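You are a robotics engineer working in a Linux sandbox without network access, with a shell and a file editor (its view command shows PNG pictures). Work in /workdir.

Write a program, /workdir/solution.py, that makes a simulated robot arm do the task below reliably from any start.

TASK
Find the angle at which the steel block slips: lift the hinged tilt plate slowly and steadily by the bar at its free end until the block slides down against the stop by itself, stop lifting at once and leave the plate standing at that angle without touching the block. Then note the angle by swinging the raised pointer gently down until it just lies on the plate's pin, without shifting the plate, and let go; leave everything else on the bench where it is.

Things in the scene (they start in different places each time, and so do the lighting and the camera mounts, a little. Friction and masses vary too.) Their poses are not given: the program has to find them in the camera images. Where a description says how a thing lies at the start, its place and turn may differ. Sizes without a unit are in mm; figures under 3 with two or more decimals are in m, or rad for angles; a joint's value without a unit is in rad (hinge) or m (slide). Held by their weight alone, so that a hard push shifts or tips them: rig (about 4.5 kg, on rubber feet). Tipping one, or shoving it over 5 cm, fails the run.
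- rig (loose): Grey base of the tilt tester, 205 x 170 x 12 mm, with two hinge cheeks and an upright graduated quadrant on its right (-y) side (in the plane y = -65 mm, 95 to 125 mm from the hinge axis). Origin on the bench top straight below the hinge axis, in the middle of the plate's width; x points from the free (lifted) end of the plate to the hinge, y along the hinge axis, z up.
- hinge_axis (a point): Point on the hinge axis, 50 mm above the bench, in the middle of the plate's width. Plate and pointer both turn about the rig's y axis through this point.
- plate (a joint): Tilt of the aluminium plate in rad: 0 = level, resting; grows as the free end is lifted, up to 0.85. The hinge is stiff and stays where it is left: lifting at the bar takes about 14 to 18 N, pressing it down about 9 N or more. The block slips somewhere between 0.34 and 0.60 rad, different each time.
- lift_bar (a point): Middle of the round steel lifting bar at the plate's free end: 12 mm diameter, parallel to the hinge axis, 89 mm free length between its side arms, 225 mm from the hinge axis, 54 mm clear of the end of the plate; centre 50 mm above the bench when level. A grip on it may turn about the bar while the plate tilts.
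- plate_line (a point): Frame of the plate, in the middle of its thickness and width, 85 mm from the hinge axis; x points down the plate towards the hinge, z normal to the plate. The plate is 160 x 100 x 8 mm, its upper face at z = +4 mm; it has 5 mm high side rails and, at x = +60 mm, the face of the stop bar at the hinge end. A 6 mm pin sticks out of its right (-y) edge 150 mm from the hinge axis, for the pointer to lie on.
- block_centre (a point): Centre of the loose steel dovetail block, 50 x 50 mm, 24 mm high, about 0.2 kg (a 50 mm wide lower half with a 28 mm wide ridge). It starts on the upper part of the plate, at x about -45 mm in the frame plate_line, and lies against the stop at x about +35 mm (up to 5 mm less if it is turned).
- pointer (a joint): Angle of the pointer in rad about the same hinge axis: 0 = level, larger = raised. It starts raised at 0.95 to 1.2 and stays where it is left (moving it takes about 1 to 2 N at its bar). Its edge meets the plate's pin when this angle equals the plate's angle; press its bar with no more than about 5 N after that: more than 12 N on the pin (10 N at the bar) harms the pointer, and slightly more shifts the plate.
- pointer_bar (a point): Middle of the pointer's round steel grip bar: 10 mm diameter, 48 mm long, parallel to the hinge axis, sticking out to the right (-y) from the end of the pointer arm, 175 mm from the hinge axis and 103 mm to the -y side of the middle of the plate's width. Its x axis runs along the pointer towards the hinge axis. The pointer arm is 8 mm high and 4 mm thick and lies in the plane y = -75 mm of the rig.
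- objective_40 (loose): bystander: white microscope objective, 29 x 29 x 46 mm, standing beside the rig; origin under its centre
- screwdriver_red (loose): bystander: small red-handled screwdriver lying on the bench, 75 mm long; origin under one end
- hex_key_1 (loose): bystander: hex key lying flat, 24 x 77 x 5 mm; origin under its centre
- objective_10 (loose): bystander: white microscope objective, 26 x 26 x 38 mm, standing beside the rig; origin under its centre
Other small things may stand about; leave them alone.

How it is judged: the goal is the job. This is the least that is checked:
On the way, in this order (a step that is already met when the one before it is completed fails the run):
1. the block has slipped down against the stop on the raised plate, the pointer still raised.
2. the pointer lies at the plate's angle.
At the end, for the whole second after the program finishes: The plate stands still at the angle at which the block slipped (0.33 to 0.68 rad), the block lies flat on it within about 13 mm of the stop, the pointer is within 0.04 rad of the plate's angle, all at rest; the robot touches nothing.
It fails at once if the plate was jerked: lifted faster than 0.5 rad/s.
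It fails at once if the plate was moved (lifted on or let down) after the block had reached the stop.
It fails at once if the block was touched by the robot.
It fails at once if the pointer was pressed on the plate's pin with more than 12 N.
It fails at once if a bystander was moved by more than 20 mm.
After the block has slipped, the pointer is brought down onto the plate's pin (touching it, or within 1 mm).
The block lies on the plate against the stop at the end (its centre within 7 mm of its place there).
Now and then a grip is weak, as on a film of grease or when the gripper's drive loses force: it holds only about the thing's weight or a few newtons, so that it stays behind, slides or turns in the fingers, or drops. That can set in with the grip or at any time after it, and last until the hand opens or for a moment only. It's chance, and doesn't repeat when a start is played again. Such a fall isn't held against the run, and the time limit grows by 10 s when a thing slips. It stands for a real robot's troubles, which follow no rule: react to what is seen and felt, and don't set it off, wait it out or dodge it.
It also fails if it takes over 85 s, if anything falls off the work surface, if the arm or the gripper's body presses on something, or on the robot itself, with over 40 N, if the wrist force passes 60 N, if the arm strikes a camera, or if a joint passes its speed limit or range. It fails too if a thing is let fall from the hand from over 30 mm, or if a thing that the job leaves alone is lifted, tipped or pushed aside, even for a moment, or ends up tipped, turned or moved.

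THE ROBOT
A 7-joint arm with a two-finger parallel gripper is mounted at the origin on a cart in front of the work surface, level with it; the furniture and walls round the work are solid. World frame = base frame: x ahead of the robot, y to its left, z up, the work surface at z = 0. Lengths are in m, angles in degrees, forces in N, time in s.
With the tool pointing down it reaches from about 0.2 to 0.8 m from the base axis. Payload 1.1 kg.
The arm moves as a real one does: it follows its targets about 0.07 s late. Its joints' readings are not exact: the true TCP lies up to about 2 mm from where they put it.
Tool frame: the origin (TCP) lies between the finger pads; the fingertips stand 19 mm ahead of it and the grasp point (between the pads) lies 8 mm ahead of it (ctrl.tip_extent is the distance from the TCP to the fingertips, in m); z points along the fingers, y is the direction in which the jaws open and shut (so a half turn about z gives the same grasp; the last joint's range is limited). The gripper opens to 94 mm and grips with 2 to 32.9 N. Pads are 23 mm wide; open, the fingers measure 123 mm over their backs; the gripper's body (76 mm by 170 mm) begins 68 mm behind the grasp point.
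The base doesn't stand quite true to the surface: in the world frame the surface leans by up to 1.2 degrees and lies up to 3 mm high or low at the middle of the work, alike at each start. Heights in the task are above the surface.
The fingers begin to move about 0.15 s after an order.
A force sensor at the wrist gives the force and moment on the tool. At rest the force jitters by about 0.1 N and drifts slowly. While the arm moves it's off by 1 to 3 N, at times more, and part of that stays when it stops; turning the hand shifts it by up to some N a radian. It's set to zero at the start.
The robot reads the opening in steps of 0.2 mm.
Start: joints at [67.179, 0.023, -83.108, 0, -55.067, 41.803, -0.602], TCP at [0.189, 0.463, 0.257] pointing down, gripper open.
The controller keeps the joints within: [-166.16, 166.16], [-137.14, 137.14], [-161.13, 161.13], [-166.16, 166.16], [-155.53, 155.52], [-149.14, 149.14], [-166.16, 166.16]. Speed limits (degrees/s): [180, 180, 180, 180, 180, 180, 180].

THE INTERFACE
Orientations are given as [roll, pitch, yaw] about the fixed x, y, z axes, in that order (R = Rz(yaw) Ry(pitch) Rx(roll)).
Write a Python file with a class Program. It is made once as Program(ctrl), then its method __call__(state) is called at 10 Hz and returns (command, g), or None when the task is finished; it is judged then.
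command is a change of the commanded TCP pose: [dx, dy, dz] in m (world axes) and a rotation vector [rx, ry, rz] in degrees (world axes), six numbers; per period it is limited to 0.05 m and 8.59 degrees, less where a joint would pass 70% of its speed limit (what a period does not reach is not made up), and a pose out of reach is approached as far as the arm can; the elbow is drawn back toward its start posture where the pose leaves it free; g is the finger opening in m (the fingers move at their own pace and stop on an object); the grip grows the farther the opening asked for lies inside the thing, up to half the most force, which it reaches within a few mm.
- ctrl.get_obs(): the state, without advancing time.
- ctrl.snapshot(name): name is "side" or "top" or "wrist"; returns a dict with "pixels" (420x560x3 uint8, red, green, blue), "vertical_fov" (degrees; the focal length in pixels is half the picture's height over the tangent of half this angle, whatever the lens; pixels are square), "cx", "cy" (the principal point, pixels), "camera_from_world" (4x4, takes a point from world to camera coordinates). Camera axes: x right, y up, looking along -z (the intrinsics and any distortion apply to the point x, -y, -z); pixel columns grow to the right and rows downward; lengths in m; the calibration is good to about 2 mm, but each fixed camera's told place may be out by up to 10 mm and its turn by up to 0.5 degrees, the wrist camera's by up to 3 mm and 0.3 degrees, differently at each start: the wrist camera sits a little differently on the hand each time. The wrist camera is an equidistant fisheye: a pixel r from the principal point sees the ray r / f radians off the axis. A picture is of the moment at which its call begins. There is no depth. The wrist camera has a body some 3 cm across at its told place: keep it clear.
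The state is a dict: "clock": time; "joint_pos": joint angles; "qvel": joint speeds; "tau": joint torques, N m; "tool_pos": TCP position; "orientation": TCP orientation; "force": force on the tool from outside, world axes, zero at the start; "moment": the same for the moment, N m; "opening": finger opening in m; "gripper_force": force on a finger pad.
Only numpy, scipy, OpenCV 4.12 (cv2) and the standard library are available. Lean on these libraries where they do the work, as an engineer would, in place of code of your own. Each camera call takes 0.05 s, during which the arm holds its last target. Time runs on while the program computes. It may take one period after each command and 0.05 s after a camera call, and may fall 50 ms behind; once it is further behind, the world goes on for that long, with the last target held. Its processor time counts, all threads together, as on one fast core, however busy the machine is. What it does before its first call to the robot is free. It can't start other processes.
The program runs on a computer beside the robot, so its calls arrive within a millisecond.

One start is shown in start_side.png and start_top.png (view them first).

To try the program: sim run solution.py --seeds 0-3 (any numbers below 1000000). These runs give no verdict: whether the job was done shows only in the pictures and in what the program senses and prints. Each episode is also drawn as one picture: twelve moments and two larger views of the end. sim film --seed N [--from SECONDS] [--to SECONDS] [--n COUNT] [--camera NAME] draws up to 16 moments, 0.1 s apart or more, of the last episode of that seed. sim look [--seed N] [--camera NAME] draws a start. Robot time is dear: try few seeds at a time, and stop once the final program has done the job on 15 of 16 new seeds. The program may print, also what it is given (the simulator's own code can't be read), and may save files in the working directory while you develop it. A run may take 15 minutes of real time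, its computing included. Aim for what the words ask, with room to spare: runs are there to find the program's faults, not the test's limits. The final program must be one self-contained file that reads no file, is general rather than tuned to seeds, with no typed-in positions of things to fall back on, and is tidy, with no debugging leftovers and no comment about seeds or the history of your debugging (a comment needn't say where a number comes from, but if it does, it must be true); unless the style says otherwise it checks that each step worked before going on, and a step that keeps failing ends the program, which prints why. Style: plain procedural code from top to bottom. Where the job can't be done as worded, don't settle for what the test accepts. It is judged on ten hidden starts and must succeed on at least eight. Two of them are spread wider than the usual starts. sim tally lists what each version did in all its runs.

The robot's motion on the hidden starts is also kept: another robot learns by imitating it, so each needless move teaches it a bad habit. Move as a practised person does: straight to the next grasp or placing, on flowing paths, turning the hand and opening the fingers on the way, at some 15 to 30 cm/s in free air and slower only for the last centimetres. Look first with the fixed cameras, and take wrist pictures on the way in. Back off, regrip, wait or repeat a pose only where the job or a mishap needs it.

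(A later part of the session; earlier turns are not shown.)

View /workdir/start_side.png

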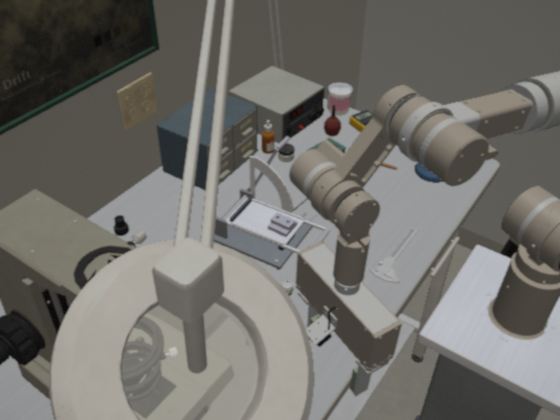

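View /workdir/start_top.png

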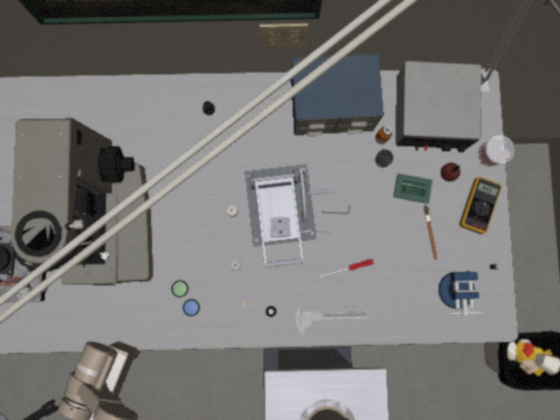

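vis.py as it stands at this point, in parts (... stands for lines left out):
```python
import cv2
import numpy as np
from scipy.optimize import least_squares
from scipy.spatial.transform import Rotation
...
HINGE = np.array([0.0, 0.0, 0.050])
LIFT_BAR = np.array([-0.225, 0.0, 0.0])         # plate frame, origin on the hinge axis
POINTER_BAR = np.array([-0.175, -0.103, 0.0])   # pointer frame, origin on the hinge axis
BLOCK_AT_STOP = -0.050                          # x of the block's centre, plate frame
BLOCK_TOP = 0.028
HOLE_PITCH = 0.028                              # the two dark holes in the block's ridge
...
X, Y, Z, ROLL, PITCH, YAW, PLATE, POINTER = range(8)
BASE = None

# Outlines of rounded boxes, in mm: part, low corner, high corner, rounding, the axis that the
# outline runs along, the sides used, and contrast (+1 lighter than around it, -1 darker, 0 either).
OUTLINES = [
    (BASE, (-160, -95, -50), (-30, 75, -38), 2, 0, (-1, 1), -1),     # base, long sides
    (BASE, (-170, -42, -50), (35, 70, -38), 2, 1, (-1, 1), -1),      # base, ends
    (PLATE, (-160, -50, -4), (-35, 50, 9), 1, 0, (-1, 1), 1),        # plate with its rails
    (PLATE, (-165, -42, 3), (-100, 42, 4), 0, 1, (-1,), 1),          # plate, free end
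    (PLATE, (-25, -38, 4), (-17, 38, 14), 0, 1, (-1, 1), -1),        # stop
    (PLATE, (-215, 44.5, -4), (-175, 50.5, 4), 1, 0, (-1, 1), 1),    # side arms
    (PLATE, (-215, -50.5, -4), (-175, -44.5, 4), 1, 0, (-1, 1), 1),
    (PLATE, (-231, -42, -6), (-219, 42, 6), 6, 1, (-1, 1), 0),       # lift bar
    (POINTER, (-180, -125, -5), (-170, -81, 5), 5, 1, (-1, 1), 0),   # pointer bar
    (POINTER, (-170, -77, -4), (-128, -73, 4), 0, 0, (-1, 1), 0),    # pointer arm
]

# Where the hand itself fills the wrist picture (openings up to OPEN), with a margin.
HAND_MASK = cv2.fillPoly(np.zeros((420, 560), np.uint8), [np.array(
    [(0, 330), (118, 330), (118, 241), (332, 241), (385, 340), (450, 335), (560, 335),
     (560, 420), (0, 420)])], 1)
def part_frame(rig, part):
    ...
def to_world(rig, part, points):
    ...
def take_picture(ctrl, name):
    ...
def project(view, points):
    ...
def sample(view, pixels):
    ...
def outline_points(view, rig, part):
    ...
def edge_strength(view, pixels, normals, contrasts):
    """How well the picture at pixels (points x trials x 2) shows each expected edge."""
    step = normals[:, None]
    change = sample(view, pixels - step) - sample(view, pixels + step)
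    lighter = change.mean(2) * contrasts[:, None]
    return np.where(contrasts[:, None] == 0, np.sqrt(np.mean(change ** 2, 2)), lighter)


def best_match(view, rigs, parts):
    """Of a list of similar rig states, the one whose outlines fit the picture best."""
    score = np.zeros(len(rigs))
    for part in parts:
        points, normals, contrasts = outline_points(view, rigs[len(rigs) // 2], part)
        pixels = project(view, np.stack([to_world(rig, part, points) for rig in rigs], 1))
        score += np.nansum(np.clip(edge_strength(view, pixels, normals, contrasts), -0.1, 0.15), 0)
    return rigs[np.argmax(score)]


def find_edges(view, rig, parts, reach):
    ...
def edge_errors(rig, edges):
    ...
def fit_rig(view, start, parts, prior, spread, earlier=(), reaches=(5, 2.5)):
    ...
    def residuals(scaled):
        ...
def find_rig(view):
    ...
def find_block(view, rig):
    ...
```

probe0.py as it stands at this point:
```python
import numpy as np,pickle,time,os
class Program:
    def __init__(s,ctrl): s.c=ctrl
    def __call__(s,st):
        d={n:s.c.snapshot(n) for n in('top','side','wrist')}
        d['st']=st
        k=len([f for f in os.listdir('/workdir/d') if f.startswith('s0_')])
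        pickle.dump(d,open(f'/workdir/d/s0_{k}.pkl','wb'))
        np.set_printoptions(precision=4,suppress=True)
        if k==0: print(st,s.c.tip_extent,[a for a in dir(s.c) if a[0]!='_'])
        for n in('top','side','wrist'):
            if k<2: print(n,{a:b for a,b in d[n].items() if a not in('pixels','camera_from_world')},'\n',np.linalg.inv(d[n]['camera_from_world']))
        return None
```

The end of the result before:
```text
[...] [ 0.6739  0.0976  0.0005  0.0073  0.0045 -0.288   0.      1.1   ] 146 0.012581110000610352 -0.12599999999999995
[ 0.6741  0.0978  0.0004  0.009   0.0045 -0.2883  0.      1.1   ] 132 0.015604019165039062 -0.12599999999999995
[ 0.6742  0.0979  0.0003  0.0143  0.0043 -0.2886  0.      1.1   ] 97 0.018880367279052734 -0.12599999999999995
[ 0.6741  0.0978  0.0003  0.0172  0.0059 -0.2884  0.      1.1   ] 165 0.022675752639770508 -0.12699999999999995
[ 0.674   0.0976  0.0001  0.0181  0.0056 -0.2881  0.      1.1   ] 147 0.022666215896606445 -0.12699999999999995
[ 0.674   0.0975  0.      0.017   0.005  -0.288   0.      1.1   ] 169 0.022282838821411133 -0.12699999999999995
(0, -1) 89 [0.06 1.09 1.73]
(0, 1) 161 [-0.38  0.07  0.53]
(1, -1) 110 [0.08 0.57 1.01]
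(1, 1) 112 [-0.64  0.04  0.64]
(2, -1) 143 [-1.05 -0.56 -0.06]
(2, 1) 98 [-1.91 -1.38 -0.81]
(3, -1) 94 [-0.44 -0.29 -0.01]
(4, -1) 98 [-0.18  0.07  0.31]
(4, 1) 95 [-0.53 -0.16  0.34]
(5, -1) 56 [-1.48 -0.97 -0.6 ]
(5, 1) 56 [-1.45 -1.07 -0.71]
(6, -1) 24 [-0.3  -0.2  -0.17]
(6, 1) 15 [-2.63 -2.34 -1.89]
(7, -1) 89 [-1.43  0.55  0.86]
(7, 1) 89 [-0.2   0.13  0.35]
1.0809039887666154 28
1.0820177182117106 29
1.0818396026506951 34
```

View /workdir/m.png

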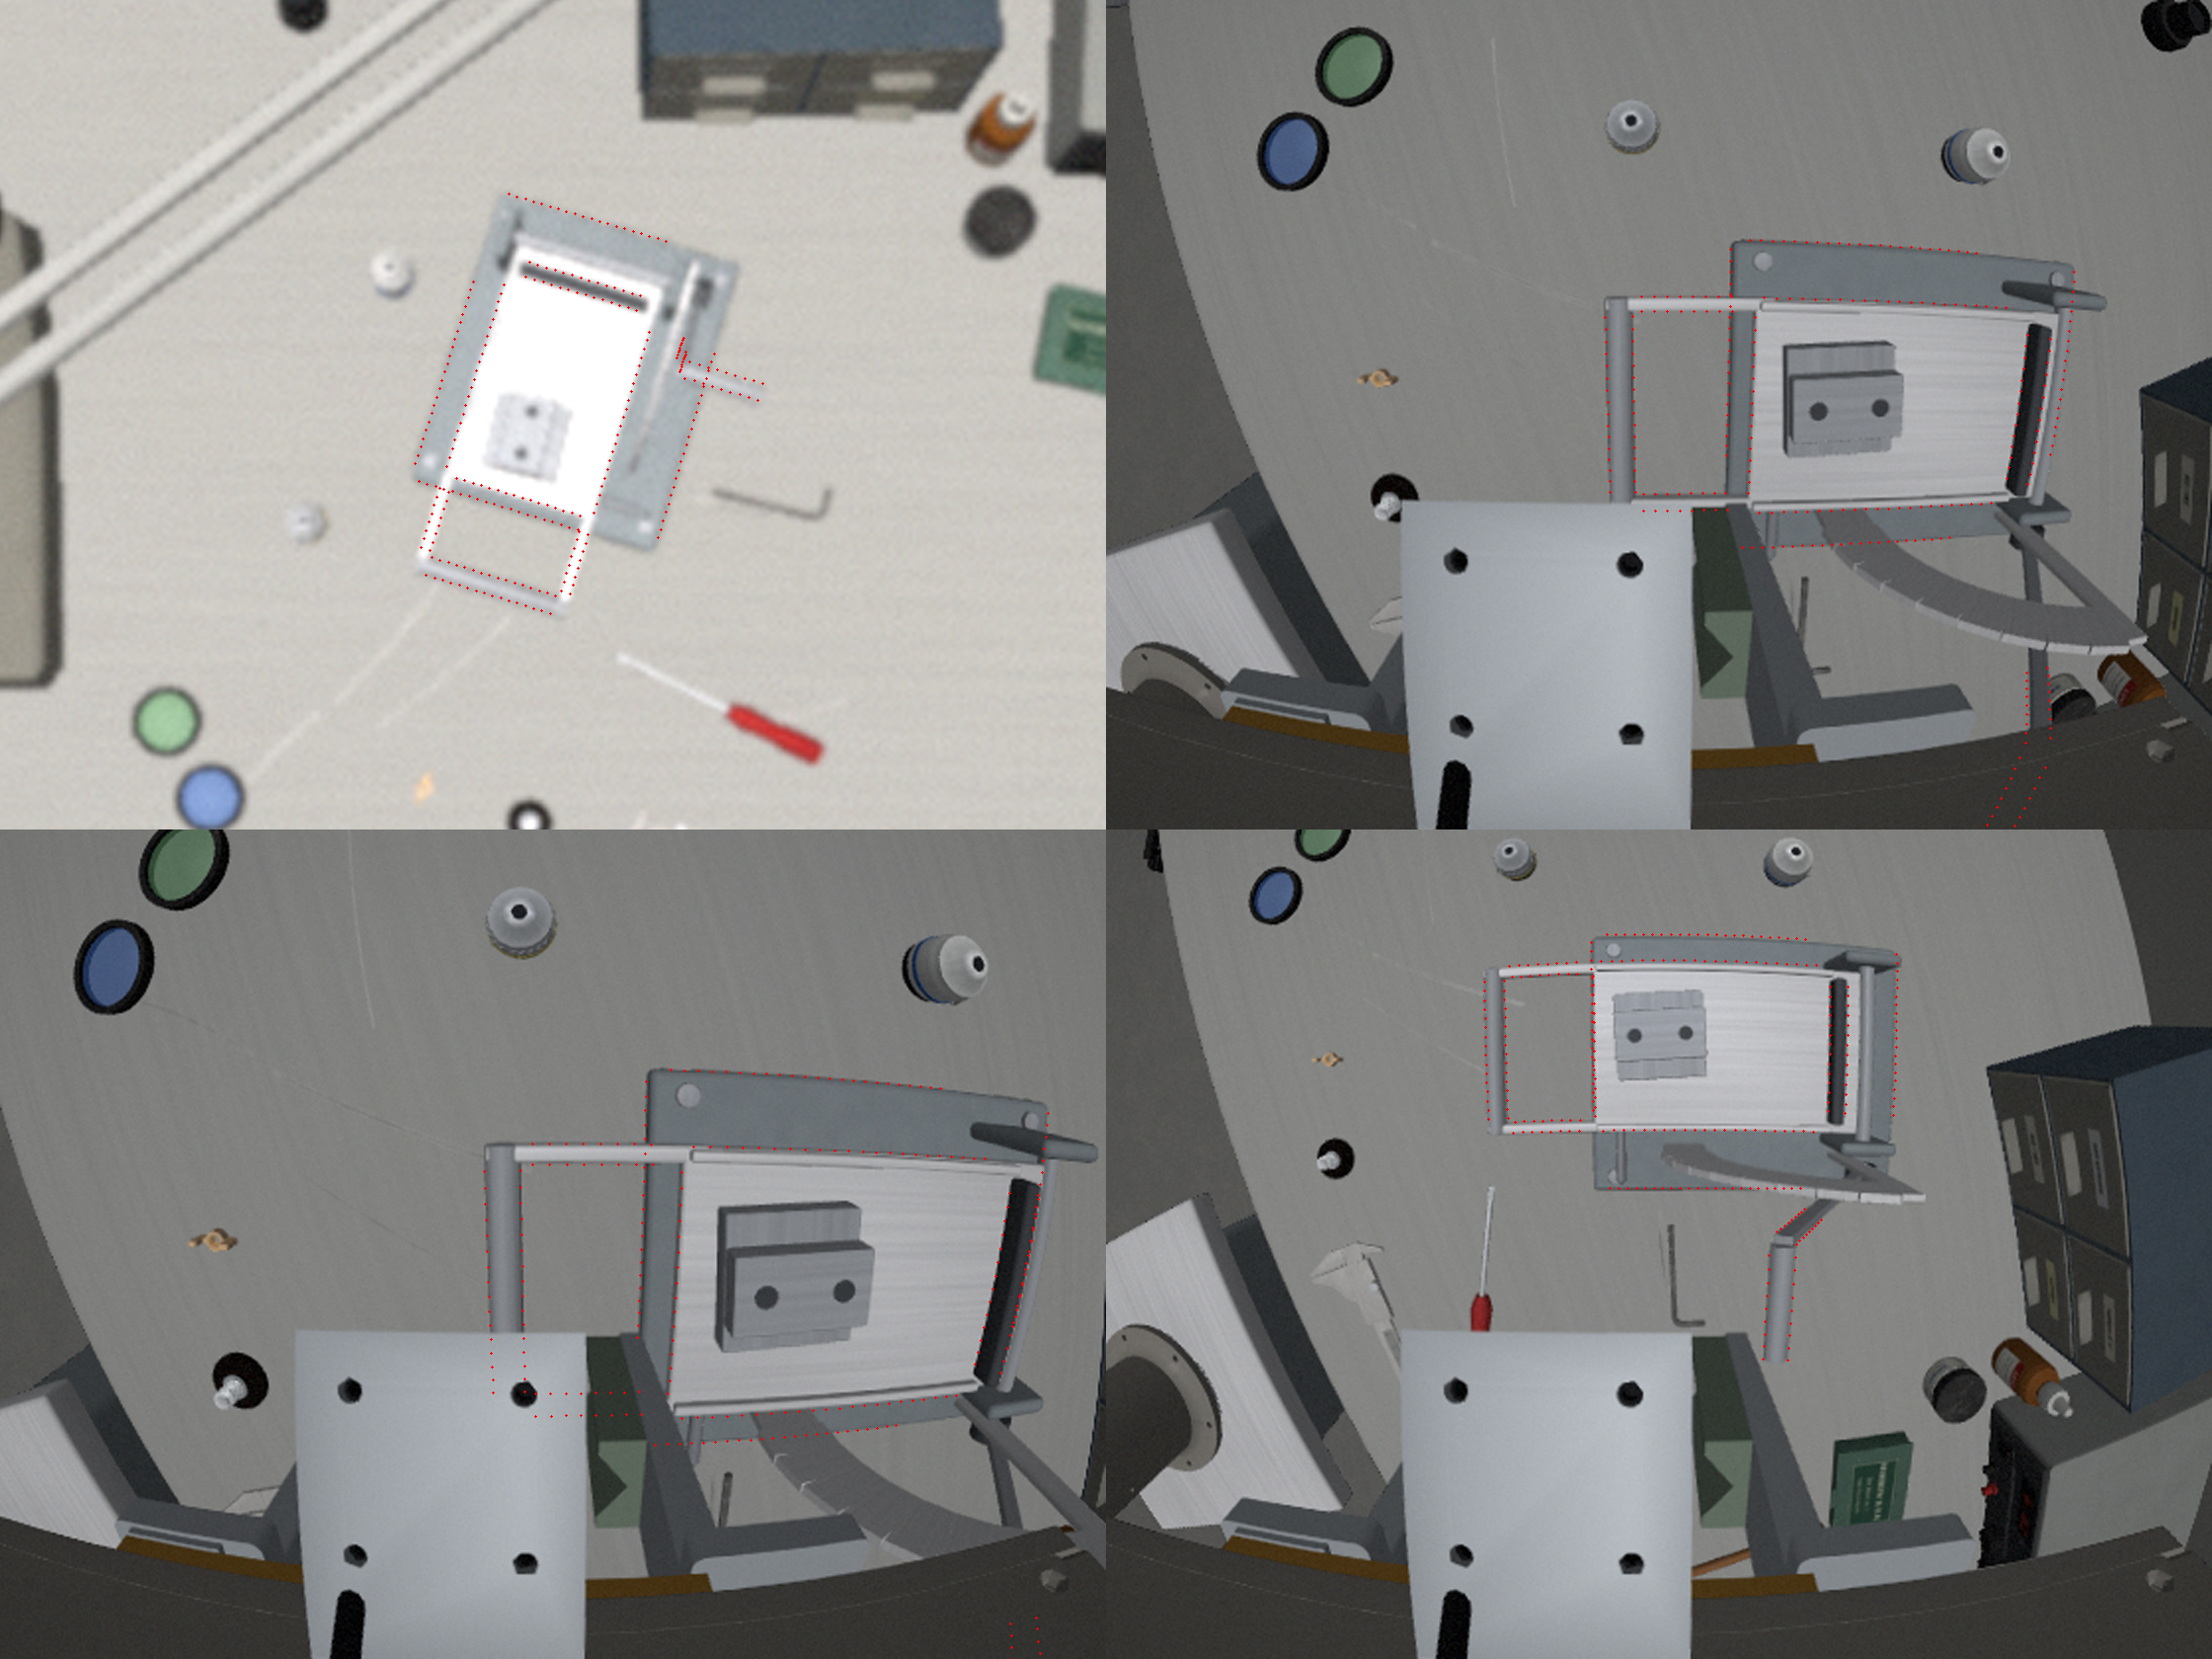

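```bash
cd /workdir; python3 - <<'E'
s=open('vis.py').read()
s=s.replace('''def best_match(view, rigs, parts):
    """Of a list of similar rig states, the one whose outlines fit the picture best."""''','''def match_scores(view, rigs, parts):
    """How well the outlines of each of a list of similar rig states fit the picture."""''').replace("    return rigs[np.argmax(score)]","    return score")
s=s.replace("(-160, -50, -4), (-35, 50, 9), 1,","(-160, -49.3, 3), (-35, 49.3, 9), 1.5,").replace("(-215, 44.5, -4), (-175, 50.5, 4), 1,","(-215, 45, 0), (-175, 49.5, 4), 1.5,").replace("(-215, -50.5, -4), (-175, -44.5, 4), 1,","(-215, -49.5, 0), (-175, -45, 4), 1.5,")
open('vis.py','w').write(s)
E
cat > mot.py <<'E'


# ---------------------------------------------------------------- moving
PERIOD = 0.1
PICTURE_PERIOD = 0.15       # a period with one camera call in it
OPEN = 0.040
GRIP_DEPTH = 0.006          # how far ahead of the TCP a bar is held
LEAN = 0.3                  # rad between hand and plate normal; keeps the stop in the wrist picture
LIFT_RATE = 0.07            # rad/s
HAND_DOWN = Rotation.from_euler("xyz", (180, 0, -90), degrees=True)   # jaws along x, camera on +y
POINTER_ANGLES = np.arange(0.88, 1.27, 0.005)


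class Failure(Exception):
    """A step did not work; the text says why."""


def steer(hand, position, turn):
    """The command that takes the commanded pose to position and turn."""
    command = np.r_[position - hand["position"], (turn * hand["turn"].inv()).as_rotvec(degrees=True)]
    hand["position"], hand["turn"] = position, turn
    return command, hand["opening"]


def hold(hand):
    return np.zeros(6), hand["opening"]


def grip_pose(rig, part):
    """TCP position and turn for holding the bar of the plate or of the pointer."""
    tilt = rig[PLATE] - LEAN if part == PLATE else 0.0
    turn = Rotation.from_matrix(part_frame(rig, BASE)[0]) * Rotation.from_rotvec((0, tilt, 0)) * HAND_DOWN
    bar = to_world(rig, part, LIFT_BAR if part == PLATE else POINTER_BAR)
    return bar - turn.apply((0, 0, GRIP_DEPTH)), turn


def with_angle(rig, part, angle):
    rig = rig.copy()
    rig[part] = angle
    return rig


def curve_step(corners, progress, speed):
    """One period along a cubic Bezier curve, slowing towards its end. Returns the new position,
    progress (0 to 1) and speed, and the length that is left."""
    u = np.linspace(progress, 1, 100)[:, None]
    points = sum(k * u ** i * (1 - u) ** (3 - i) * c for i, (k, c) in enumerate(zip((1, 3, 3, 1), corners)))
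    lengths = np.r_[0, np.cumsum(np.linalg.norm(np.diff(points, axis=0), axis=1))]
    speed = min(speed + 0.07, 0.28, 0.025 + 2.4 * lengths[-1])
    step = speed * PERIOD
    position = np.array([np.interp(step, lengths, axis) for axis in points.T])
    return position, np.interp(step, lengths, u[:, 0]), speed, max(lengths[-1] - step, 0.0)


def reach_for(ctrl, hand, rig, part, leave, arrive, look):
    """Sweep to a bar, leaving along leave and coming in along the fingers from arrive m away.
    look(length left) is called on the way and may improve rig."""
    start, start_turn = hand["position"], hand["turn"]
    free_force = ctrl.get_obs()["force"]
    goal, goal_turn = grip_pose(rig, part)
    progress = speed = 0.0
    while progress < 1:
        position, turn = grip_pose(rig, part)
        follow = max(0.4, progress ** 6)
        goal = goal + follow * (position - goal)
        goal_turn = Rotation.from_rotvec(follow * (turn * goal_turn.inv()).as_rotvec()) * goal_turn
        corners = start, start + leave, goal - goal_turn.apply((0, 0, arrive)), goal
        position, progress, speed, left = curve_step(corners, progress, speed)
        share = 0.5 - 0.5 * np.cos(np.pi * min(progress / 0.85, 1))
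        turn = Rotation.from_rotvec(share * (goal_turn * start_turn.inv()).as_rotvec()) * start_turn
        yield steer(hand, position, turn)
        look(left)


def give_way(force, slack, gain):
    """A small step in the direction of the part of force beyond slack."""
    return np.clip(gain * (force - np.clip(force, -slack, slack)), -0.001, 0.001)


def close_on_bar(ctrl, hand, opening, diameter):
    """Close the fingers, centring them by feel. Returns the force reading of the free hand."""
    hand["opening"] = opening
    yield hold(hand)
    free_force = ctrl.get_obs()["force"]
    jaws = hand["turn"].apply((0, 1, 0))
    last = OPEN
    for _ in range(15):
        state = ctrl.get_obs()
        push = (state["force"] - free_force) @ jaws
        if state["opening"] < diameter + 0.003 and last - state["opening"] < 0.0005:
            break
        last = state["opening"]
        yield steer(hand, hand["position"] + give_way(push, 1.5, 1e-4) * jaws, hand["turn"])
    print("grip", state["opening"], state["gripper_force"], state["force"] - free_force)
    return free_force


def let_go(ctrl, hand, diameter):
    hand["opening"] = OPEN
    for _ in range(15):
        yield hold(hand)
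        if ctrl.get_obs()["opening"] > diameter + 0.008:
            return
    raise Failure("the fingers do not open")


def job(ctrl):
    state = ctrl.get_obs()
    hand = {"position": state["tool_pos"].copy(), "opening": OPEN,
            "turn": Rotation.from_euler("xyz", state["orientation"], degrees=True)}
    top = take_picture(ctrl, "top")
    rig, score = find_rig(top)
    rig, _, agree = fit_rig(top, rig, (BASE, PLATE), rig, (0.02, 0.02, 0, 0, 0, 0.1, 0, 0), reaches=(3, 2))
    pointer_scores = match_scores(top, [with_angle(rig, POINTER, a) for a in POINTER_ANGLES], (POINTER,))
    rig[POINTER] = POINTER_ANGLES[np.argmax(pointer_scores)]
    print("top", score, agree, rig)

    guess, edges = rig.copy(), []

    def look_at_rig(left):
        if not 0.04 < left < 0.17:
            return
        view = take_picture(ctrl, "wrist")
        start = rig
        if not edges:
            shifts = np.arange(-0.027, 0.028, 0.002)
            rigs = [rig + (dx, dy, 0, 0, 0, 0, 0, 0) for dx in shifts for dy in shifts]
            start = rigs[np.argmax(match_scores(view, rigs, (BASE, PLATE)))]
        fitted, found, agree = fit_rig(view, start, (BASE, PLATE), guess,
                                       (0.02, 0.02, 0.006, 0.01, 0.01, 0.05, 0, 0), edges)
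        print("in", round(left, 3), fitted, agree, find_block(view, fitted))
        if agree > 60:
            rig[:] = fitted
            edges.extend(found)

    across = (grip_pose(rig, PLATE)[0] - hand["position"]) * (0.45, 0.45, 0)
    yield from reach_for(ctrl, hand, rig, PLATE, across, 0.22, look_at_rig)
    free_force = yield from close_on_bar(ctrl, hand, 0.0, 0.012)

    angle = 0.0
    offset = (hand["position"] - grip_pose(rig, PLATE)[0]) @ part_frame(rig, PLATE)[0]
    seen = rig.copy()
    last = None
    rate = 0.0
    stopped = 0
    while angle < 0.7:
        view = take_picture(ctrl, "wrist")
        state = ctrl.get_obs()
        seen, _, agree = fit_rig(view, seen, (BASE, PLATE), with_angle(rig, PLATE, seen[PLATE]), (0.001, 0.001, 0.001, 0, 0, 0.003, 0.05, 0))
        block = find_block(view, seen)
        frame = part_frame(with_angle(rig, PLATE, angle), PLATE)[0]
        force = (state["force"] - free_force) @ frame
        print("L %.2f %.3f %.3f" % (state["clock"], angle, seen[PLATE]), agree, block and round(block, 4), force.round(1),
              ((state["tool_pos"] - hand["position"]) @ frame * 1e3).round(1), (offset * 1e3).round(1),
              ((state["tool_pos"] - grip_pose(seen, PLATE)[0]) @ frame * 1e3).round(1))
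        if block is not None:
            if stopped or (last is not None and block - last > 0.004) or block > BLOCK_AT_STOP - 0.015:
                stopped += 1
            last = block
        if stopped > 8:
            break
        rate = 0 if stopped else min(rate + 0.03, LIFT_RATE)
        angle += rate * PICTURE_PERIOD
        offset[:2] += give_way(force[:2], 2.0, 5e-5)
        moved = with_angle(rig, PLATE, angle)
        position, turn = grip_pose(moved, PLATE)
        yield steer(hand, position + part_frame(moved, PLATE)[0] @ offset, turn)
    rig[PLATE] = seen[PLATE]
    yield from let_go(ctrl, hand, 0.012)

    guess = rig.copy()

    def look_at_pointer(left):
        if not 0.025 < left < 0.09:
            return
        view = take_picture(ctrl, "wrist")
        fitted, _, agree = fit_rig(view, rig, (BASE, PLATE), guess, (0.002, 0.002, 0.002, 0, 0, 0.003, 0.02, 0))
        pointer_scores[:] += match_scores(view, [with_angle(fitted, POINTER, a) for a in POINTER_ANGLES], (POINTER,))
        fitted[POINTER] = POINTER_ANGLES[np.argmax(pointer_scores)]
        fitted, _, n = fit_rig(view, fitted, (POINTER,), fitted, (0,) * 7 + (0.02,))
        print("pt", round(left, 3), fitted, agree, n, find_block(view, fitted))
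        rig[:] = fitted

    yield from reach_for(ctrl, hand, rig, POINTER, hand["turn"].apply((0, 0, -0.09)), 0.12, look_at_pointer)
    free_force = yield from close_on_bar(ctrl, hand, 0.008, 0.010)

    angle = rig[POINTER]
    offset = hand["position"] - grip_pose(rig, POINTER)[0]
    rate = 0.0
    seen = rig.copy()
    while angle > rig[PLATE] - 0.04:
        gap = angle - rig[PLATE]
        if gap < 0.08:
            view = take_picture(ctrl, "wrist")
            seen, _, agree = fit_rig(view, with_angle(rig, POINTER, max(angle, rig[PLATE])), (BASE, PLATE, POINTER), with_angle(rig, POINTER, angle), (0.002, 0.002, 0.002, 0, 0, 0.003, 0.01, 0.05))
        state = ctrl.get_obs()
        frame = part_frame(with_angle(rig, POINTER, angle), POINTER)[0]
        force = (state["force"] - free_force) @ frame
        print("P %.2f %.4f %.4f %.4f" % (state["clock"], gap, seen[POINTER] - seen[PLATE], seen[PLATE]), force.round(1),
              ((state["tool_pos"] - hand["position"]) @ frame * 1e3).round(1), (offset * 1e3).round(1), state["gripper_force"])
        if gap < 0.06 and force[2] > 5 or force[2] > 8:
            break
        rate = min(rate + 0.15, 0.6, 0.03 + 2.5 * max(gap - 0.04, 0))
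        angle -= rate * PERIOD
        offset += frame[:, :2] @ give_way(force[:2], 2.0, 5e-5)
        position, turn = grip_pose(with_angle(rig, POINTER, angle), POINTER)
        yield steer(hand, position + offset, turn)
    yield from let_go(ctrl, hand, 0.010)
    for rise in (0.004, 0.010, 0.014, 0.012, 0.007, 0.003):
        yield steer(hand, hand["position"] + (0, 0, rise), hand["turn"])
    view = take_picture(ctrl, "wrist")
    rig[POINTER] = rig[PLATE]
    print(fit_rig(view, rig, (BASE, PLATE, POINTER), rig, (0.002, 0.002, 0.002, 0, 0, 0.003, 0.01, 0.05))[::2], find_block(view, rig))


class Program:
    def __init__(self, ctrl):
        self.steps = job(ctrl)

    def __call__(self, state):
        try:
            return next(self.steps, None)
        except Failure as failure:
            print("Stopped:", failure)
            return None
E
cat > wrap.py <<'E'


import pickle, os
np.set_printoptions(precision=4, suppress=True, linewidth=200)
_P = Program
class _C:
    def __init__(s, c): s.c = c; s.pics = []; s.tip_extent = c.tip_extent
    def get_obs(s): return s.c.get_obs()
    def snapshot(s, n):
        st = s.c.get_obs(); d = s.c.snapshot(n); s.pics.append((n, st, d)); return d
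_lines = []
_print = print
def print(*a):
    _lines.append(" ".join(str(x) for x in a))
class Program:
    def __init__(s, c): s.c = _C(c); s.p = _P(s.c); s.log = []
    def __call__(s, st):
        try: r = s.p(st)
        except Exception:
            import traceback; print(traceback.format_exc()); r = None
        s.log.append((st, r))
        if len(s.log) == 1:
            k = len([f for f in os.listdir('/workdir/d') if f.endswith('.txt')]); s.f = f'/workdir/d/r{k}'; _print(s.f); open(s.f + '.txt', 'w').close()
        if _lines:
            open(s.f + '.txt', 'a').write("\n".join(_lines) + "\n"); _lines.clear()
        if r is None: pickle.dump((s.c.pics, s.log), open(s.f + '.pkl', 'wb'))
        return r
E
cat vis.py mot.py wrap.py > dev.py; sim run dev.py --seeds 0; cat d/r0.txt
```

```text
seed 0: stopped at 22.40 s: the program stopped with an error, or used up its computing time (22.4 s)
  peaks (forces smoothed over 0.04 s; joint_speed as a share of its limit): {'wrist_N': 18.15, 'joint_speed': 0.19}
  printed:
    Traceback (most recent call last):
      File "/workdir/dev.py", line 463, in __call__
        if r is None: pickle.dump((s.c.pics, s.log), open(s.f + '.pkl', 'wb'))
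                      ~~~~~~~~~~~^^^^^^^^^^^^^^^^^^^^^^^^^^^^^^^^^^^^^^^^^^^^^
    OSError: [Errno 27] File too large
    /workdir/d/r0
seed 0 drawn, picture: /workdir/pics/film_4_0.png
1 run
top 0.8152768611907959 193 [ 0.6777  0.0979  0.      0.      0.     -0.2968  0.      1.1   ]
in 0.15 [ 0.674   0.0974  0.0019  0.013  -0.002  -0.2911  0.      1.1   ] 182 -0.12599999999999995
in 0.122 [ 0.6741  0.0976  0.0019  0.0152 -0.0029 -0.2908  0.      1.1   ] 179 -0.12599999999999995
in 0.094 [ 0.6742  0.0977  0.0018  0.0161 -0.0032 -0.2906  0.      1.1   ] 161 -0.12599999999999995
in 0.069 [ 0.6742  0.0977  0.0017  0.0173 -0.0023 -0.2911  0.      1.1   ] 164 -0.12599999999999995
in 0.05 [ 0.6742  0.0978  0.0016  0.0184 -0.0023 -0.2911  0.      1.1   ] 157 -0.12599999999999995
grip 0.011484 16.445846557617188 [-8.9277  6.1268  6.5108]
L 3.35 0.000 0.001 127 -0.126 [-10.2   3.6   9.1] [0.1 0.9 0.5] [-0.6  0.  -0.2] [-0.7  0.2  0.6]
L 3.50 0.004 0.002 119 -0.126 [-6.4  4.5  7.6] [ 0.4  0.8 -0.5] [-1.   0.1 -0.2] [-0.7  0.1  0.5]
L 3.65 0.013 0.001 126 -0.126 [ 3.9  6.  -6.8] [ 0.5  0.6 -2.3] [-1.3  0.2 -0.2] [-0.8  0.1  0.8]
L 3.80 0.024 0.001 121 -0.126 [  7.1   6.9 -13.5] [ 0.4  0.3 -3.9] [-1.2  0.4 -0.2] [-0.8  0.1  1.5]
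L 3.95 0.035 0.008 114 -0.126 [  5.5   6.4 -13.9] [ 0.2  0.1 -4.8] [-0.9  0.6 -0.2] [-0.8  0.1  1.6]
L 4.10 0.045 0.017 116 -0.126 [  5.5   6.  -13.6] [ 0.1 -0.2 -5. ] [-0.7  0.9 -0.2] [-0.7  0.1  1.6]
L 4.25 0.056 0.026 113 -0.126 [  5.6   5.7 -13.2] [-0.  -0.4 -5.2] [-0.6  1.1 -0.2] [-0.7  0.1  1.7]
L 4.40 0.066 0.036 117 -0.126 [  4.4   5.8 -13.9] [-0.2 -0.6 -5.4] [-0.4  1.3 -0.2] [-0.7  0.1  1.7]
L 4.55 0.076 0.046 117 -0.126 [  5.1   6.1 -13.7] [-0.2 -0.8 -5.6] [-0.3  1.4 -0.2] [-0.7  0.1  1.7]
L 4.70 0.087 0.056 123 -0.126 [  4.4   5.  -13.3] [-0.4 -1.  -5.9] [-0.1  1.7 -0.2] [-0.7  0.1  1.7]
L 4.85 0.097 0.066 127 -0.126 [  4.8   4.9 -13.8] [-0.5 -1.2 -6.1] [ 0.   1.8 -0.2] [-0.7  0.1  1.7]
L 5.00 0.108 0.074 123 -0.126 [  4.6   4.9 -13.7] [-0.6 -1.3 -6.2] [ 0.2  1.9 -0.2] [-0.7  0.2  1.9]
L 5.15 0.118 0.084 124 -0.126 [  3.4   4.3 -14.2] [-0.7 -1.5 -6.4] [ 0.3  2.1 -0.2] [-0.7  0.2  1.9]
L 5.30 0.129 0.094 120 -0.126 [  4.5   4.7 -13.7] [-0.7 -1.6 -6.6] [ 0.4  2.2 -0.2] [-0.6  0.1  1.7]
L 5.45 0.139 0.104 125 -0.126 [  3.7   4.4 -13.3] [-0.8 -1.7 -6.8] [ 0.5  2.3 -0.2] [-0.5  0.2  1.8]
L 5.60 0.150 0.114 121 -0.126 [  3.5   4.5 -13.3] [-0.8 -1.9 -6.9] [ 0.6  2.5 -0.2] [-0.5  0.2  1.7]
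L 5.75 0.161 0.125 120 -0.126 [  4.5   3.7 -13.4] [-0.9 -2.  -6.3] [ 0.6  2.6 -0.2] [-0.5  0.2  2.1]
L 5.90 0.171 0.144 125 -0.126 [  4.4   1.1 -13.2] [-1.  -2.  -4.1] [ 0.8  2.7 -0.2] [-0.5  0.2  2.4]
L 6.05 0.182 0.164 121 -0.126 [  3.2  -0.  -13.9] [-1.1 -2.  -2.3] [ 0.9  2.7 -0.2] [-0.5  0.3  2.1]
L 6.20 0.192 0.178 125 -0.126 [  2.7  -2.2 -13.9] [-1.1 -1.9 -1.5] [ 0.9  2.7 -0.2] [-0.5  0.4  2. ]
L 6.35 0.203 0.192 123 -0.126 [  1.9  -4.1 -13.8] [-1.1 -1.9 -1.1] [ 1.   2.7 -0.2] [-0.5  0.5  1.8]
L 6.50 0.213 0.204 128 -0.126 [  0.9  -5.8 -14.3] [-1.1 -1.8 -0.9] [ 1.   2.6 -0.2] [-0.5  0.5  1.6]
L 6.65 0.224 0.215 128 -0.126 [  1.8  -5.2 -14.1] [-1.1 -1.6 -0.8] [ 1.   2.4 -0.2] [-0.5  0.5  1.6]
L 6.80 0.234 0.226 127 -0.126 [  1.1  -5.2 -14.4] [-1.1 -1.4 -0.8] [ 1.   2.2 -0.2] [-0.5  0.5  1.6]
L 6.95 0.245 0.237 134 -0.126 [  1.   -4.9 -13.8] [-1.  -1.3 -0.8] [ 1.   2.1 -0.2] [-0.5  0.5  1.5]
L 7.10 0.255 0.248 134 -0.126 [  1.1  -4.6 -13.8] [-1.  -1.2 -0.7] [ 1.   1.9 -0.2] [-0.5  0.6  1.5]
L 7.25 0.266 0.259 136 -0.126 [  1.4  -4.5 -14.8] [-1.  -1.1 -0.6] [ 1.   1.8 -0.2] [-0.5  0.6  1.5]
L 7.40 0.276 0.271 134 -0.126 [  1.2  -4.7 -13.7] [-1.  -1.  -0.6] [ 1.   1.7 -0.2] [-0.5  0.5  1.3]
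L 7.55 0.287 0.282 126 -0.126 [  1.8  -4.1 -14.1] [-0.9 -0.8 -0.5] [ 1.   1.5 -0.2] [-0.4  0.5  1.3]
L 7.70 0.297 0.293 129 -0.126 [  1.4  -4.3 -14.5] [-0.9 -0.7 -0.5] [ 1.   1.4 -0.2] [-0.5  0.6  1.3]
L 7.85 0.308 0.305 125 -0.126 [  1.6  -4.2 -13.9] [-0.9 -0.6 -0.4] [ 1.   1.3 -0.2] [-0.4  0.6  1.2]
L 8.00 0.318 0.314 122 -0.126 [  1.1  -4.6 -14.1] [-0.8 -0.6 -0.4] [ 1.   1.2 -0.2] [-0.4  0.5  1.3]
L 8.15 0.329 0.323 129 -0.126 [  0.9  -4.7 -14.2] [-0.8 -0.4 -0.3] [ 1.   1.1 -0.2] [-0.5  0.6  1.5]
L 8.30 0.339 0.333 127 -0.126 [  1.5  -4.4 -13.8] [-0.8 -0.3 -0.3] [ 1.   0.9 -0.2] [-0.5  0.6  1.6]
L 8.45 0.350 0.343 133 -0.126 [  0.6  -4.4 -14. ] [-0.7 -0.2 -0.2] [ 1.   0.8 -0.2] [-0.5  0.6  1.7]
L 8.60 0.360 0.356 134 -0.126 [  1.7  -4.3 -14.3] [-0.7 -0.1 -0.1] [ 1.   0.7 -0.2] [-0.4  0.5  1.4]
L 8.75 0.371 0.369 135 -0.126 [  1.7  -3.6 -13.9] [-0.7 -0.  -0.1] [ 1.   0.6 -0.2] [-0.3  0.5  1.1]
L 8.90 0.381 0.381 127 -0.126 [  1.4  -4.1 -14.3] [-0.6  0.1 -0. ] [ 1.   0.5 -0.2] [-0.3  0.5  1. ]
L 9.05 0.392 0.393 128 -0.126 [  0.9  -4.5 -14.2] [-0.6  0.1  0. ] [ 1.   0.4 -0.2] [-0.3  0.5  0.8]
L 9.20 0.402 0.404 117 -0.126 [  1.6  -4.1 -14.1] [-0.6  0.3  0.1] [ 1.   0.3 -0.2] [-0.3  0.5  0.7]
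L 9.35 0.413 0.414 114 -0.126 [  1.8  -3.2 -14. ] [-0.6  0.3  0.1] [ 1.   0.2 -0.2] [-0.3  0.3  0.9]
L 9.50 0.423 0.422 114 -0.126 [  1.4  -3.3 -14.3] [-0.5  0.4  0.2] [ 1.   0.1 -0.2] [-0.3  0.3  1.3]
L 9.65 0.434 0.416 124 -0.123 [  1.6  -3.8 -13.6] [-0.5  0.4  0.2] [ 1.   0.  -0.2] [0.6 0.8 3.9]
L 9.80 0.444 0.413 129 -0.121 [  1.3  -3.3 -13.8] [-0.5  0.5  0.3] [ 1.  -0.1 -0.2] [1.3 1.1 6.2]
L 9.95 0.455 0.425 129 -0.121 [  1.2  -3.1 -13.9] [-0.4  0.6  0.4] [ 1.  -0.1 -0.2] [1.4 1.1 6.1]
L 10.10 0.465 0.438 126 -0.121 [  1.7  -2.8 -13.5] [-0.4  0.6  0.4] [ 1.  -0.2 -0.2] [1.2 1.1 6. ]
L 10.25 0.476 0.451 124 -0.121 [  1.   -3.  -14.1] [-0.4  0.7  0.4] [ 1.  -0.2 -0.2] [1.2 1.1 5.6]
L 10.40 0.486 0.463 112 -0.122 [  1.3  -2.6 -13.9] [-0.4  0.7  0.5] [ 1.  -0.3 -0.2] [1.  1.1 5.6]
L 10.55 0.497 0.471 112 -0.121 [  1.8  -2.8 -13.6] [-0.3  0.7  0.5] [ 1.  -0.3 -0.2] [1.3 1.1 5.9]
L 10.70 0.507 0.481 109 -0.121 [  2.2  -2.8 -13. ] [-0.3  0.8  0.5] [ 1.  -0.3 -0.2] [1.4 1.1 5.9]
L 10.85 0.518 0.491 106 -0.121 [  1.8  -3.1 -14. ] [-0.3  0.8  0.6] [ 1.  -0.4 -0.2] [1.3 1.1 6. ]
L 11.00 0.528 0.501 114 -0.121 [  2.5  -2.6 -14.1] [-0.2  0.8  0.6] [ 1.  -0.4 -0.2] [1.4 1.1 5.9]
L 11.15 0.539 0.511 115 -0.121 [  1.9  -2.8 -14.5] [-0.2  0.9  0.6] [ 1.  -0.5 -0.2] [1.4 1.1 6. ]
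L 11.30 0.549 0.523 115 -0.121 [  1.7  -3.2 -14.1] [-0.2  0.9  0.6] [ 1.  -0.5 -0.2] [1.5 1.1 5.8]
L 11.45 0.559 0.535 115 -0.121 [  2.7  -2.8 -14.5] [-0.2  0.9  0.7] [ 1.  -0.6 -0.2] [1.3 1.1 5.8]
L 11.60 0.570 0.545 117 -0.121 [  2.1  -2.4 -13.9] [-0.2  1.   0.7] [ 1.1 -0.6 -0.2] [1.4 1.1 5.8]
L 11.75 0.580 0.557 119 -0.121 [  2.8  -3.  -13.5] [-0.2  1.   0.7] [ 1.1 -0.6 -0.2] [1.4 1.1 5.7]
L 11.90 0.591 0.567 116 -0.121 [  3.1  -2.4 -13.6] [-0.2  1.   0.7] [ 1.1 -0.7 -0.2] [1.4 1.  5.7]
L 12.05 0.601 0.578 118 -0.121 [  2.8  -2.2 -14.3] [-0.2  1.1  0.7] [ 1.2 -0.7 -0.2] [1.3 1.  5.7]
L 12.20 0.612 0.588 118 -0.121 [  2.5  -2.5 -13.5] [-0.2  1.1  0.8] [ 1.2 -0.7 -0.2] [1.4 1.1 5.7]
L 12.35 0.622 0.598 124 -0.121 [  2.5  -1.6 -13.9] [-0.2  1.1  0.8] [ 1.2 -0.7 -0.2] [1.6 1.1 5.7]
L 12.50 0.633 0.609 121 -0.119 [  2.6  -1.6 -13.7] [-0.2  1.1  0.8] [ 1.2 -0.7 -0.2] [1.5 1.  5.7]
L 12.65 0.643 0.620 109 -0.11 [  2.2  -2.1 -13.5] [-0.2  1.1  0.8] [ 1.3 -0.7 -0.2] [1.5 1.1 5.5]
L 12.80 0.643 0.626 121 -0.089 [  2.3  -1.9 -13.6] [-0.2  1.1  1.3] [ 1.3 -0.7 -0.2] [1.5 1.  4.7]
L 12.95 0.643 0.629 104 -0.055 [  2.1  -2.6 -12.8] [-0.2  1.1  1.3] [ 1.3 -0.7 -0.2] [1.2 1.1 4.6]
L 13.10 0.643 0.625 111 -0.048 [  1.9  -2.  -12.3] [-0.2  1.1  1.3] [ 1.3 -0.8 -0.2] [1.5 1.1 4.8]
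L 13.25 0.643 0.626 108 -0.047 [  1.8  -2.1 -12.2] [-0.2  1.1  1.3] [ 1.3 -0.8 -0.2] [1.3 1.1 4.9]
L 13.40 0.643 0.625 106 -0.047 [  1.8  -2.1 -12.3] [-0.2  1.1  1.3] [ 1.3 -0.8 -0.2] [1.5 1.1 4.8]
L 13.55 0.643 0.625 107 -0.047 [  1.9  -2.1 -12.2] [-0.2  1.1  1.4] [ 1.3 -0.8 -0.2] [1.4 1.1 5. ]
L 13.70 0.643 0.625 102 -0.047 [  1.9  -2.  -12.2] [-0.2  1.1  1.3] [ 1.3 -0.8 -0.2] [1.4 1.1 4.9]
L 13.85 0.643 0.625 113 -0.047 [  1.9  -2.  -12.2] [-0.2  1.1  1.4] [ 1.3 -0.8 -0.2] [1.4 1.1 5. ]
pt 0.08 [ 0.6735  0.0969  0.0001  0.0184 -0.0023 -0.2926  0.6578  1.0928] 194 6 -0.04999999999999989
pt 0.058 [ 0.6734  0.0971  0.0001  0.0184 -0.0023 -0.2925  0.6576  1.0887] 205 19 -0.04999999999999989
pt 0.042 [ 0.6734  0.0972  0.      0.0184 -0.0023 -0.2921  0.6576  1.0924] 186 18 -0.04999999999999989
pt 0.029 [ 0.6736  0.0972 -0.      0.0184 -0.0023 -0.2924  0.6568  1.0923] 178 14 -0.04999999999999989
grip 0.009503999999999999 16.450092494487762 [-0.085  -0.5573 -0.0789]
P 16.35 0.4354 0.4354 0.6568 [ 0.1 -0.6  0. ] [-0.5  0.3  0.4] [ 0. -0.  0.] 16.450092494487762
P 16.45 0.4204 0.4354 0.6568 [-9.  -2.1  1.5] [-0.2  0.1  2.6] [ 0. -0.  0.] 16.45075812935829
P 16.55 0.3904 0.4354 0.6568 [-17.5   2.9   2. ] [ 0.6 -0.3  5.1] [-0.2  0.   0.3] 16.448231488466263
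P 16.65 0.3454 0.4354 0.6568 [-15.3   8.8   2.7] [ 1.7 -0.7  9.2] [-0.5  0.2  1. ] 16.42878994345665
P 16.75 0.2854 0.4354 0.6568 [-12.7   9.3   2.7] [ 2.6 -1.1 11.4] [-0.8  0.6  1.5] 16.405904442071915
P 16.85 0.2254 0.4354 0.6568 [-9.6  8.1  3.3] [ 3.2 -1.4 10.6] [-1.  1.  2.] 16.40544444322586
P 16.95 0.1761 0.4354 0.6568 [-6.3  6.6  2.1] [ 3.6 -1.6  8.5] [-1.1  1.4  2.3] 16.409298330545425
P 17.05 0.1391 0.4354 0.6568 [-5.6  6.1  2.9] [ 3.9 -1.8  6.4] [-1.2  1.7  2.4] 16.412041783332825
P 17.15 0.1113 0.4354 0.6568 [-5.5  6.   2.1] [ 4.  -1.9  5. ] [-1.3  1.9  2.6] 16.41436457633972
P 17.25 0.0905 0.4354 0.6568 [-4.4  4.4  2. ] [ 4.2 -2.1  3.9] [-1.3  2.1  2.7] 16.410182118415833
P 17.40 0.0749 0.0949 0.6606 [-2.1  3.7  1.4] [ 4.3 -2.1  1.9] [-1.4  2.2  2.8] 16.42046481370926
P 17.55 0.0631 0.0810 0.6585 [5.6 0.8 1. ] [ 4.1 -1.9  2.1] [-1.4  2.3  2.8] 16.4207062125206
P 17.70 0.0544 0.0762 0.6590 [ 8.3 -0.7  0.8] [ 3.7 -1.8  2.5] [-1.2  2.3  2.7] 16.440270245075226
P 17.85 0.0478 0.0670 0.6598 [ 7.1 -0.   1.2] [ 3.4 -1.8  2.3] [-1.   2.2  2.5] 16.44033506512642
P 18.00 0.0428 0.0606 0.6592 [ 5.8 -0.2  1.6] [ 3.2 -1.9  2.2] [-0.8  2.2  2.3] 16.457683593034744
P 18.15 0.0391 0.0571 0.6588 [ 5.3 -0.4  1.7] [ 3.  -1.9  1.9] [-0.7  2.1  2.2] 16.445868462324142
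P 18.30 0.0361 0.0526 0.6593 [ 6.5 -1.5  2.1] [ 2.8 -1.8  2. ] [-0.5  2.1  2.1] 16.44583135843277
P 18.45 0.0331 0.0496 0.6596 [ 5.2 -1.7  1.9] [ 2.6 -1.8  1.9] [-0.4  2.1  1.9] 16.445676684379578
P 18.60 0.0301 0.0476 0.6585 [ 5.5 -1.4  1.8] [ 2.4 -1.8  1.8] [-0.3  2.   1.8] 16.44639104604721
P 18.75 0.0271 0.0418 0.6610 [ 5.1 -1.7  1.9] [ 2.2 -1.8  1.6] [-0.1  2.   1.7] 16.44636556506157
P 18.90 0.0241 0.0393 0.6586 [ 5.7 -2.4  1.9] [ 2.  -1.8  1.6] [-0.   2.   1.6] 16.44643798470497
P 19.05 0.0211 0.0353 0.6590 [ 5.  -2.3  1.9] [ 1.8 -1.8  1.6] [0.1 1.9 1.5] 16.446084827184677
P 19.20 0.0181 0.0309 0.6592 [ 5.7 -2.7  2. ] [ 1.6 -1.7  1.3] [0.2 1.8 1.4] 16.445834934711456
P 19.35 0.0151 0.0286 0.6589 [ 5.3 -2.6  1.6] [ 1.5 -1.7  1.3] [0.4 1.8 1.3] 16.44612729549408
P 19.50 0.0121 0.0259 0.6604 [ 4.7 -2.4  1.9] [ 1.3 -1.7  1.3] [0.5 1.7 1.2] 16.445947587490082
P 19.65 0.0091 0.0251 0.6594 [ 5.  -2.8  2. ] [ 1.1 -1.6  1.2] [0.6 1.7 1.1] 16.44559845328331
P 19.80 0.0061 0.0206 0.6604 [ 4.3 -2.7  2. ] [ 1.  -1.6  1.1] [0.7 1.6 1. ] 16.445475071668625
P 19.95 0.0031 0.0197 0.6597 [ 4.2 -3.5  2.2] [ 0.8 -1.6  1.1] [0.8 1.5 0.9] 16.445652544498444
P 20.10 0.0001 0.0151 0.6603 [ 4.3 -3.4  2.2] [ 0.7 -1.5  1.1] [0.8 1.4 0.9] 16.445589512586594
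P 20.25 -0.0029 0.0118 0.6607 [ 4.3 -2.8  1.9] [ 0.6 -1.4  1. ] [0.9 1.3 0.8] 16.44496276974678
P 20.40 -0.0059 0.0084 0.6594 [ 4.5 -3.6  2. ] [ 0.4 -1.4  1. ] [1.  1.3 0.7] 16.445488929748535
P 20.55 -0.0089 0.0053 0.6604 [ 4.4 -3.3  2.1] [ 0.3 -1.3  0.9] [1.  1.2 0.7] 16.445239037275314
P 20.70 -0.0119 0.0018 0.6605 [ 4.5 -3.3  2.1] [ 0.2 -1.2  0.9] [1.1 1.1 0.6] 16.445702612400055
P 20.85 -0.0149 -0.0019 0.6597 [ 3.7 -3.6  2.6] [ 0.1 -1.2  0.8] [1.2 1.  0.5] 16.445966809988022
P 21.00 -0.0179 -0.0041 0.6600 [ 3.1 -3.7  3.3] [-0.  -1.1  1.2] [1.2 0.9 0.5] 16.445896178483963
P 21.15 -0.0209 -0.0050 0.6602 [ 2.8 -3.4  4.2] [-0.1 -1.   1.6] [1.2 0.8 0.4] 16.446126401424408
P 21.30 -0.0239 -0.0055 0.6598 [ 2.2 -3.3  5. ] [-0.1 -1.   2. ] [1.3 0.7 0.4] 16.445910930633545
P 21.45 -0.0269 -0.0054 0.6597 [ 2.  -3.5  6. ] [-0.1 -0.9  2.5] [1.2 0.7 0.4] 16.445713341236115
(array([ 0.6736,  0.0974, -0.0007,  0.0184, -0.0023, -0.2921,  0.6593,  0.6563]), 183) -0.04999999999999989
```

View /workdir/pics/film_4_0.png

```bash
cd /workdir; ls -la d; sim film --seed 0 --from 3 --to 22 --n 16 --camera wrist
```

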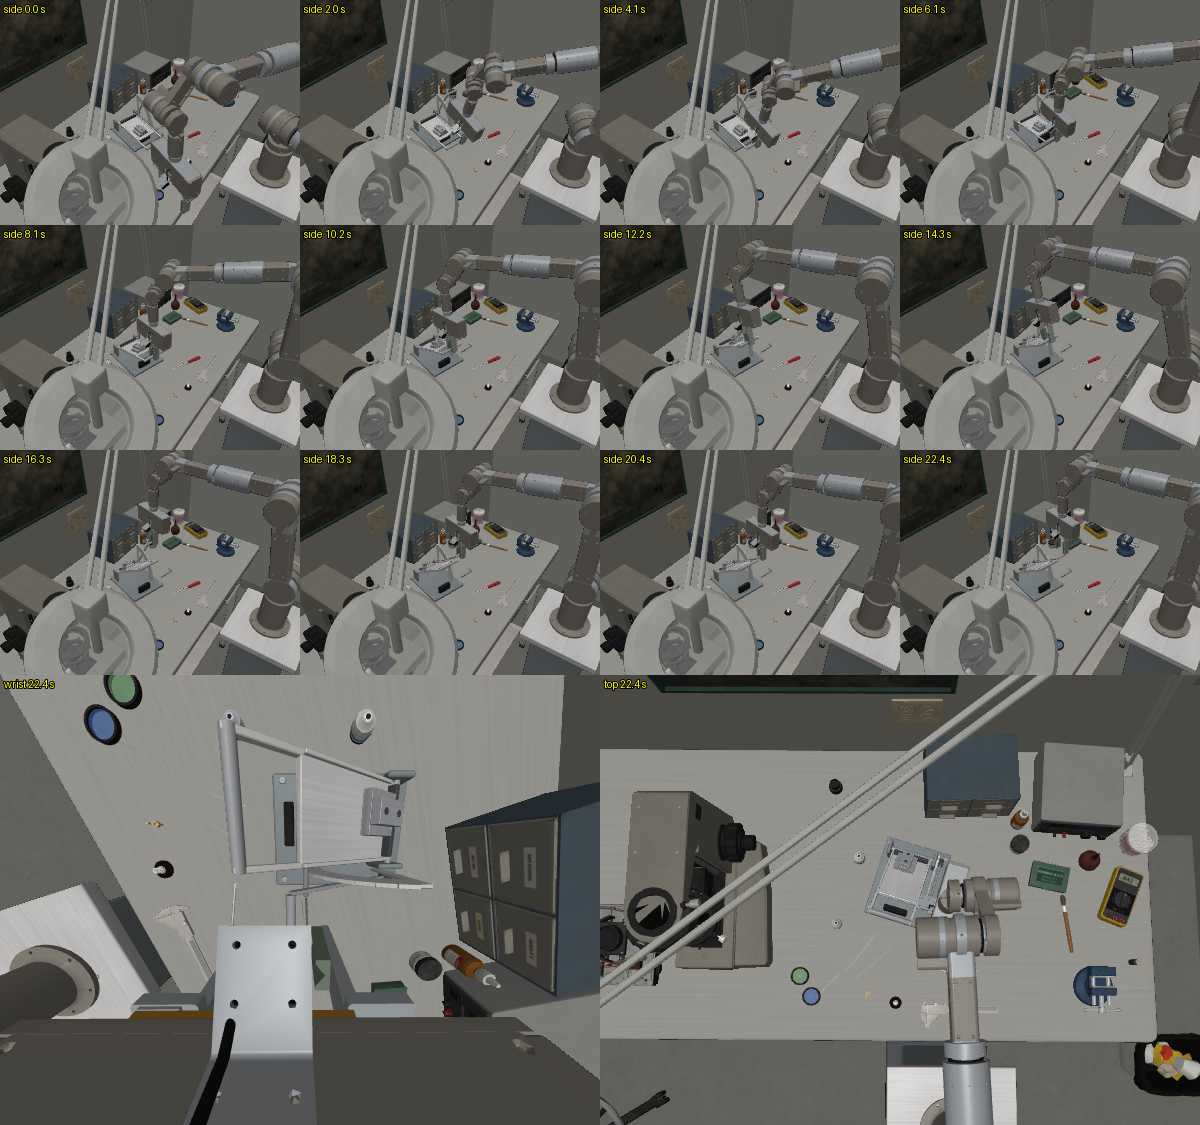

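```text
total 86304
drwxr-xr-x 2 agent agent     4096 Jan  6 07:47 .
drwxr-xr-x 4 agent agent     4096 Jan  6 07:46 ..
-rw-r--r-- 1 agent agent 16999610 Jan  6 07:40 p1.pkl
-rw-r--r-- 1 agent agent 67108864 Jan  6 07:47 r0.pkl
-rw-r--r-- 1 agent agent    12046 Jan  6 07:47 r0.txt
-rw-r--r-- 1 agent agent  2118381 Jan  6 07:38 s0_0.pkl
-rw-r--r-- 1 agent agent  2118381 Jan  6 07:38 s0_1.pkl
picture: /workdir/pics/part_0_0.png
```

View /workdir/pics/part_0_0.png

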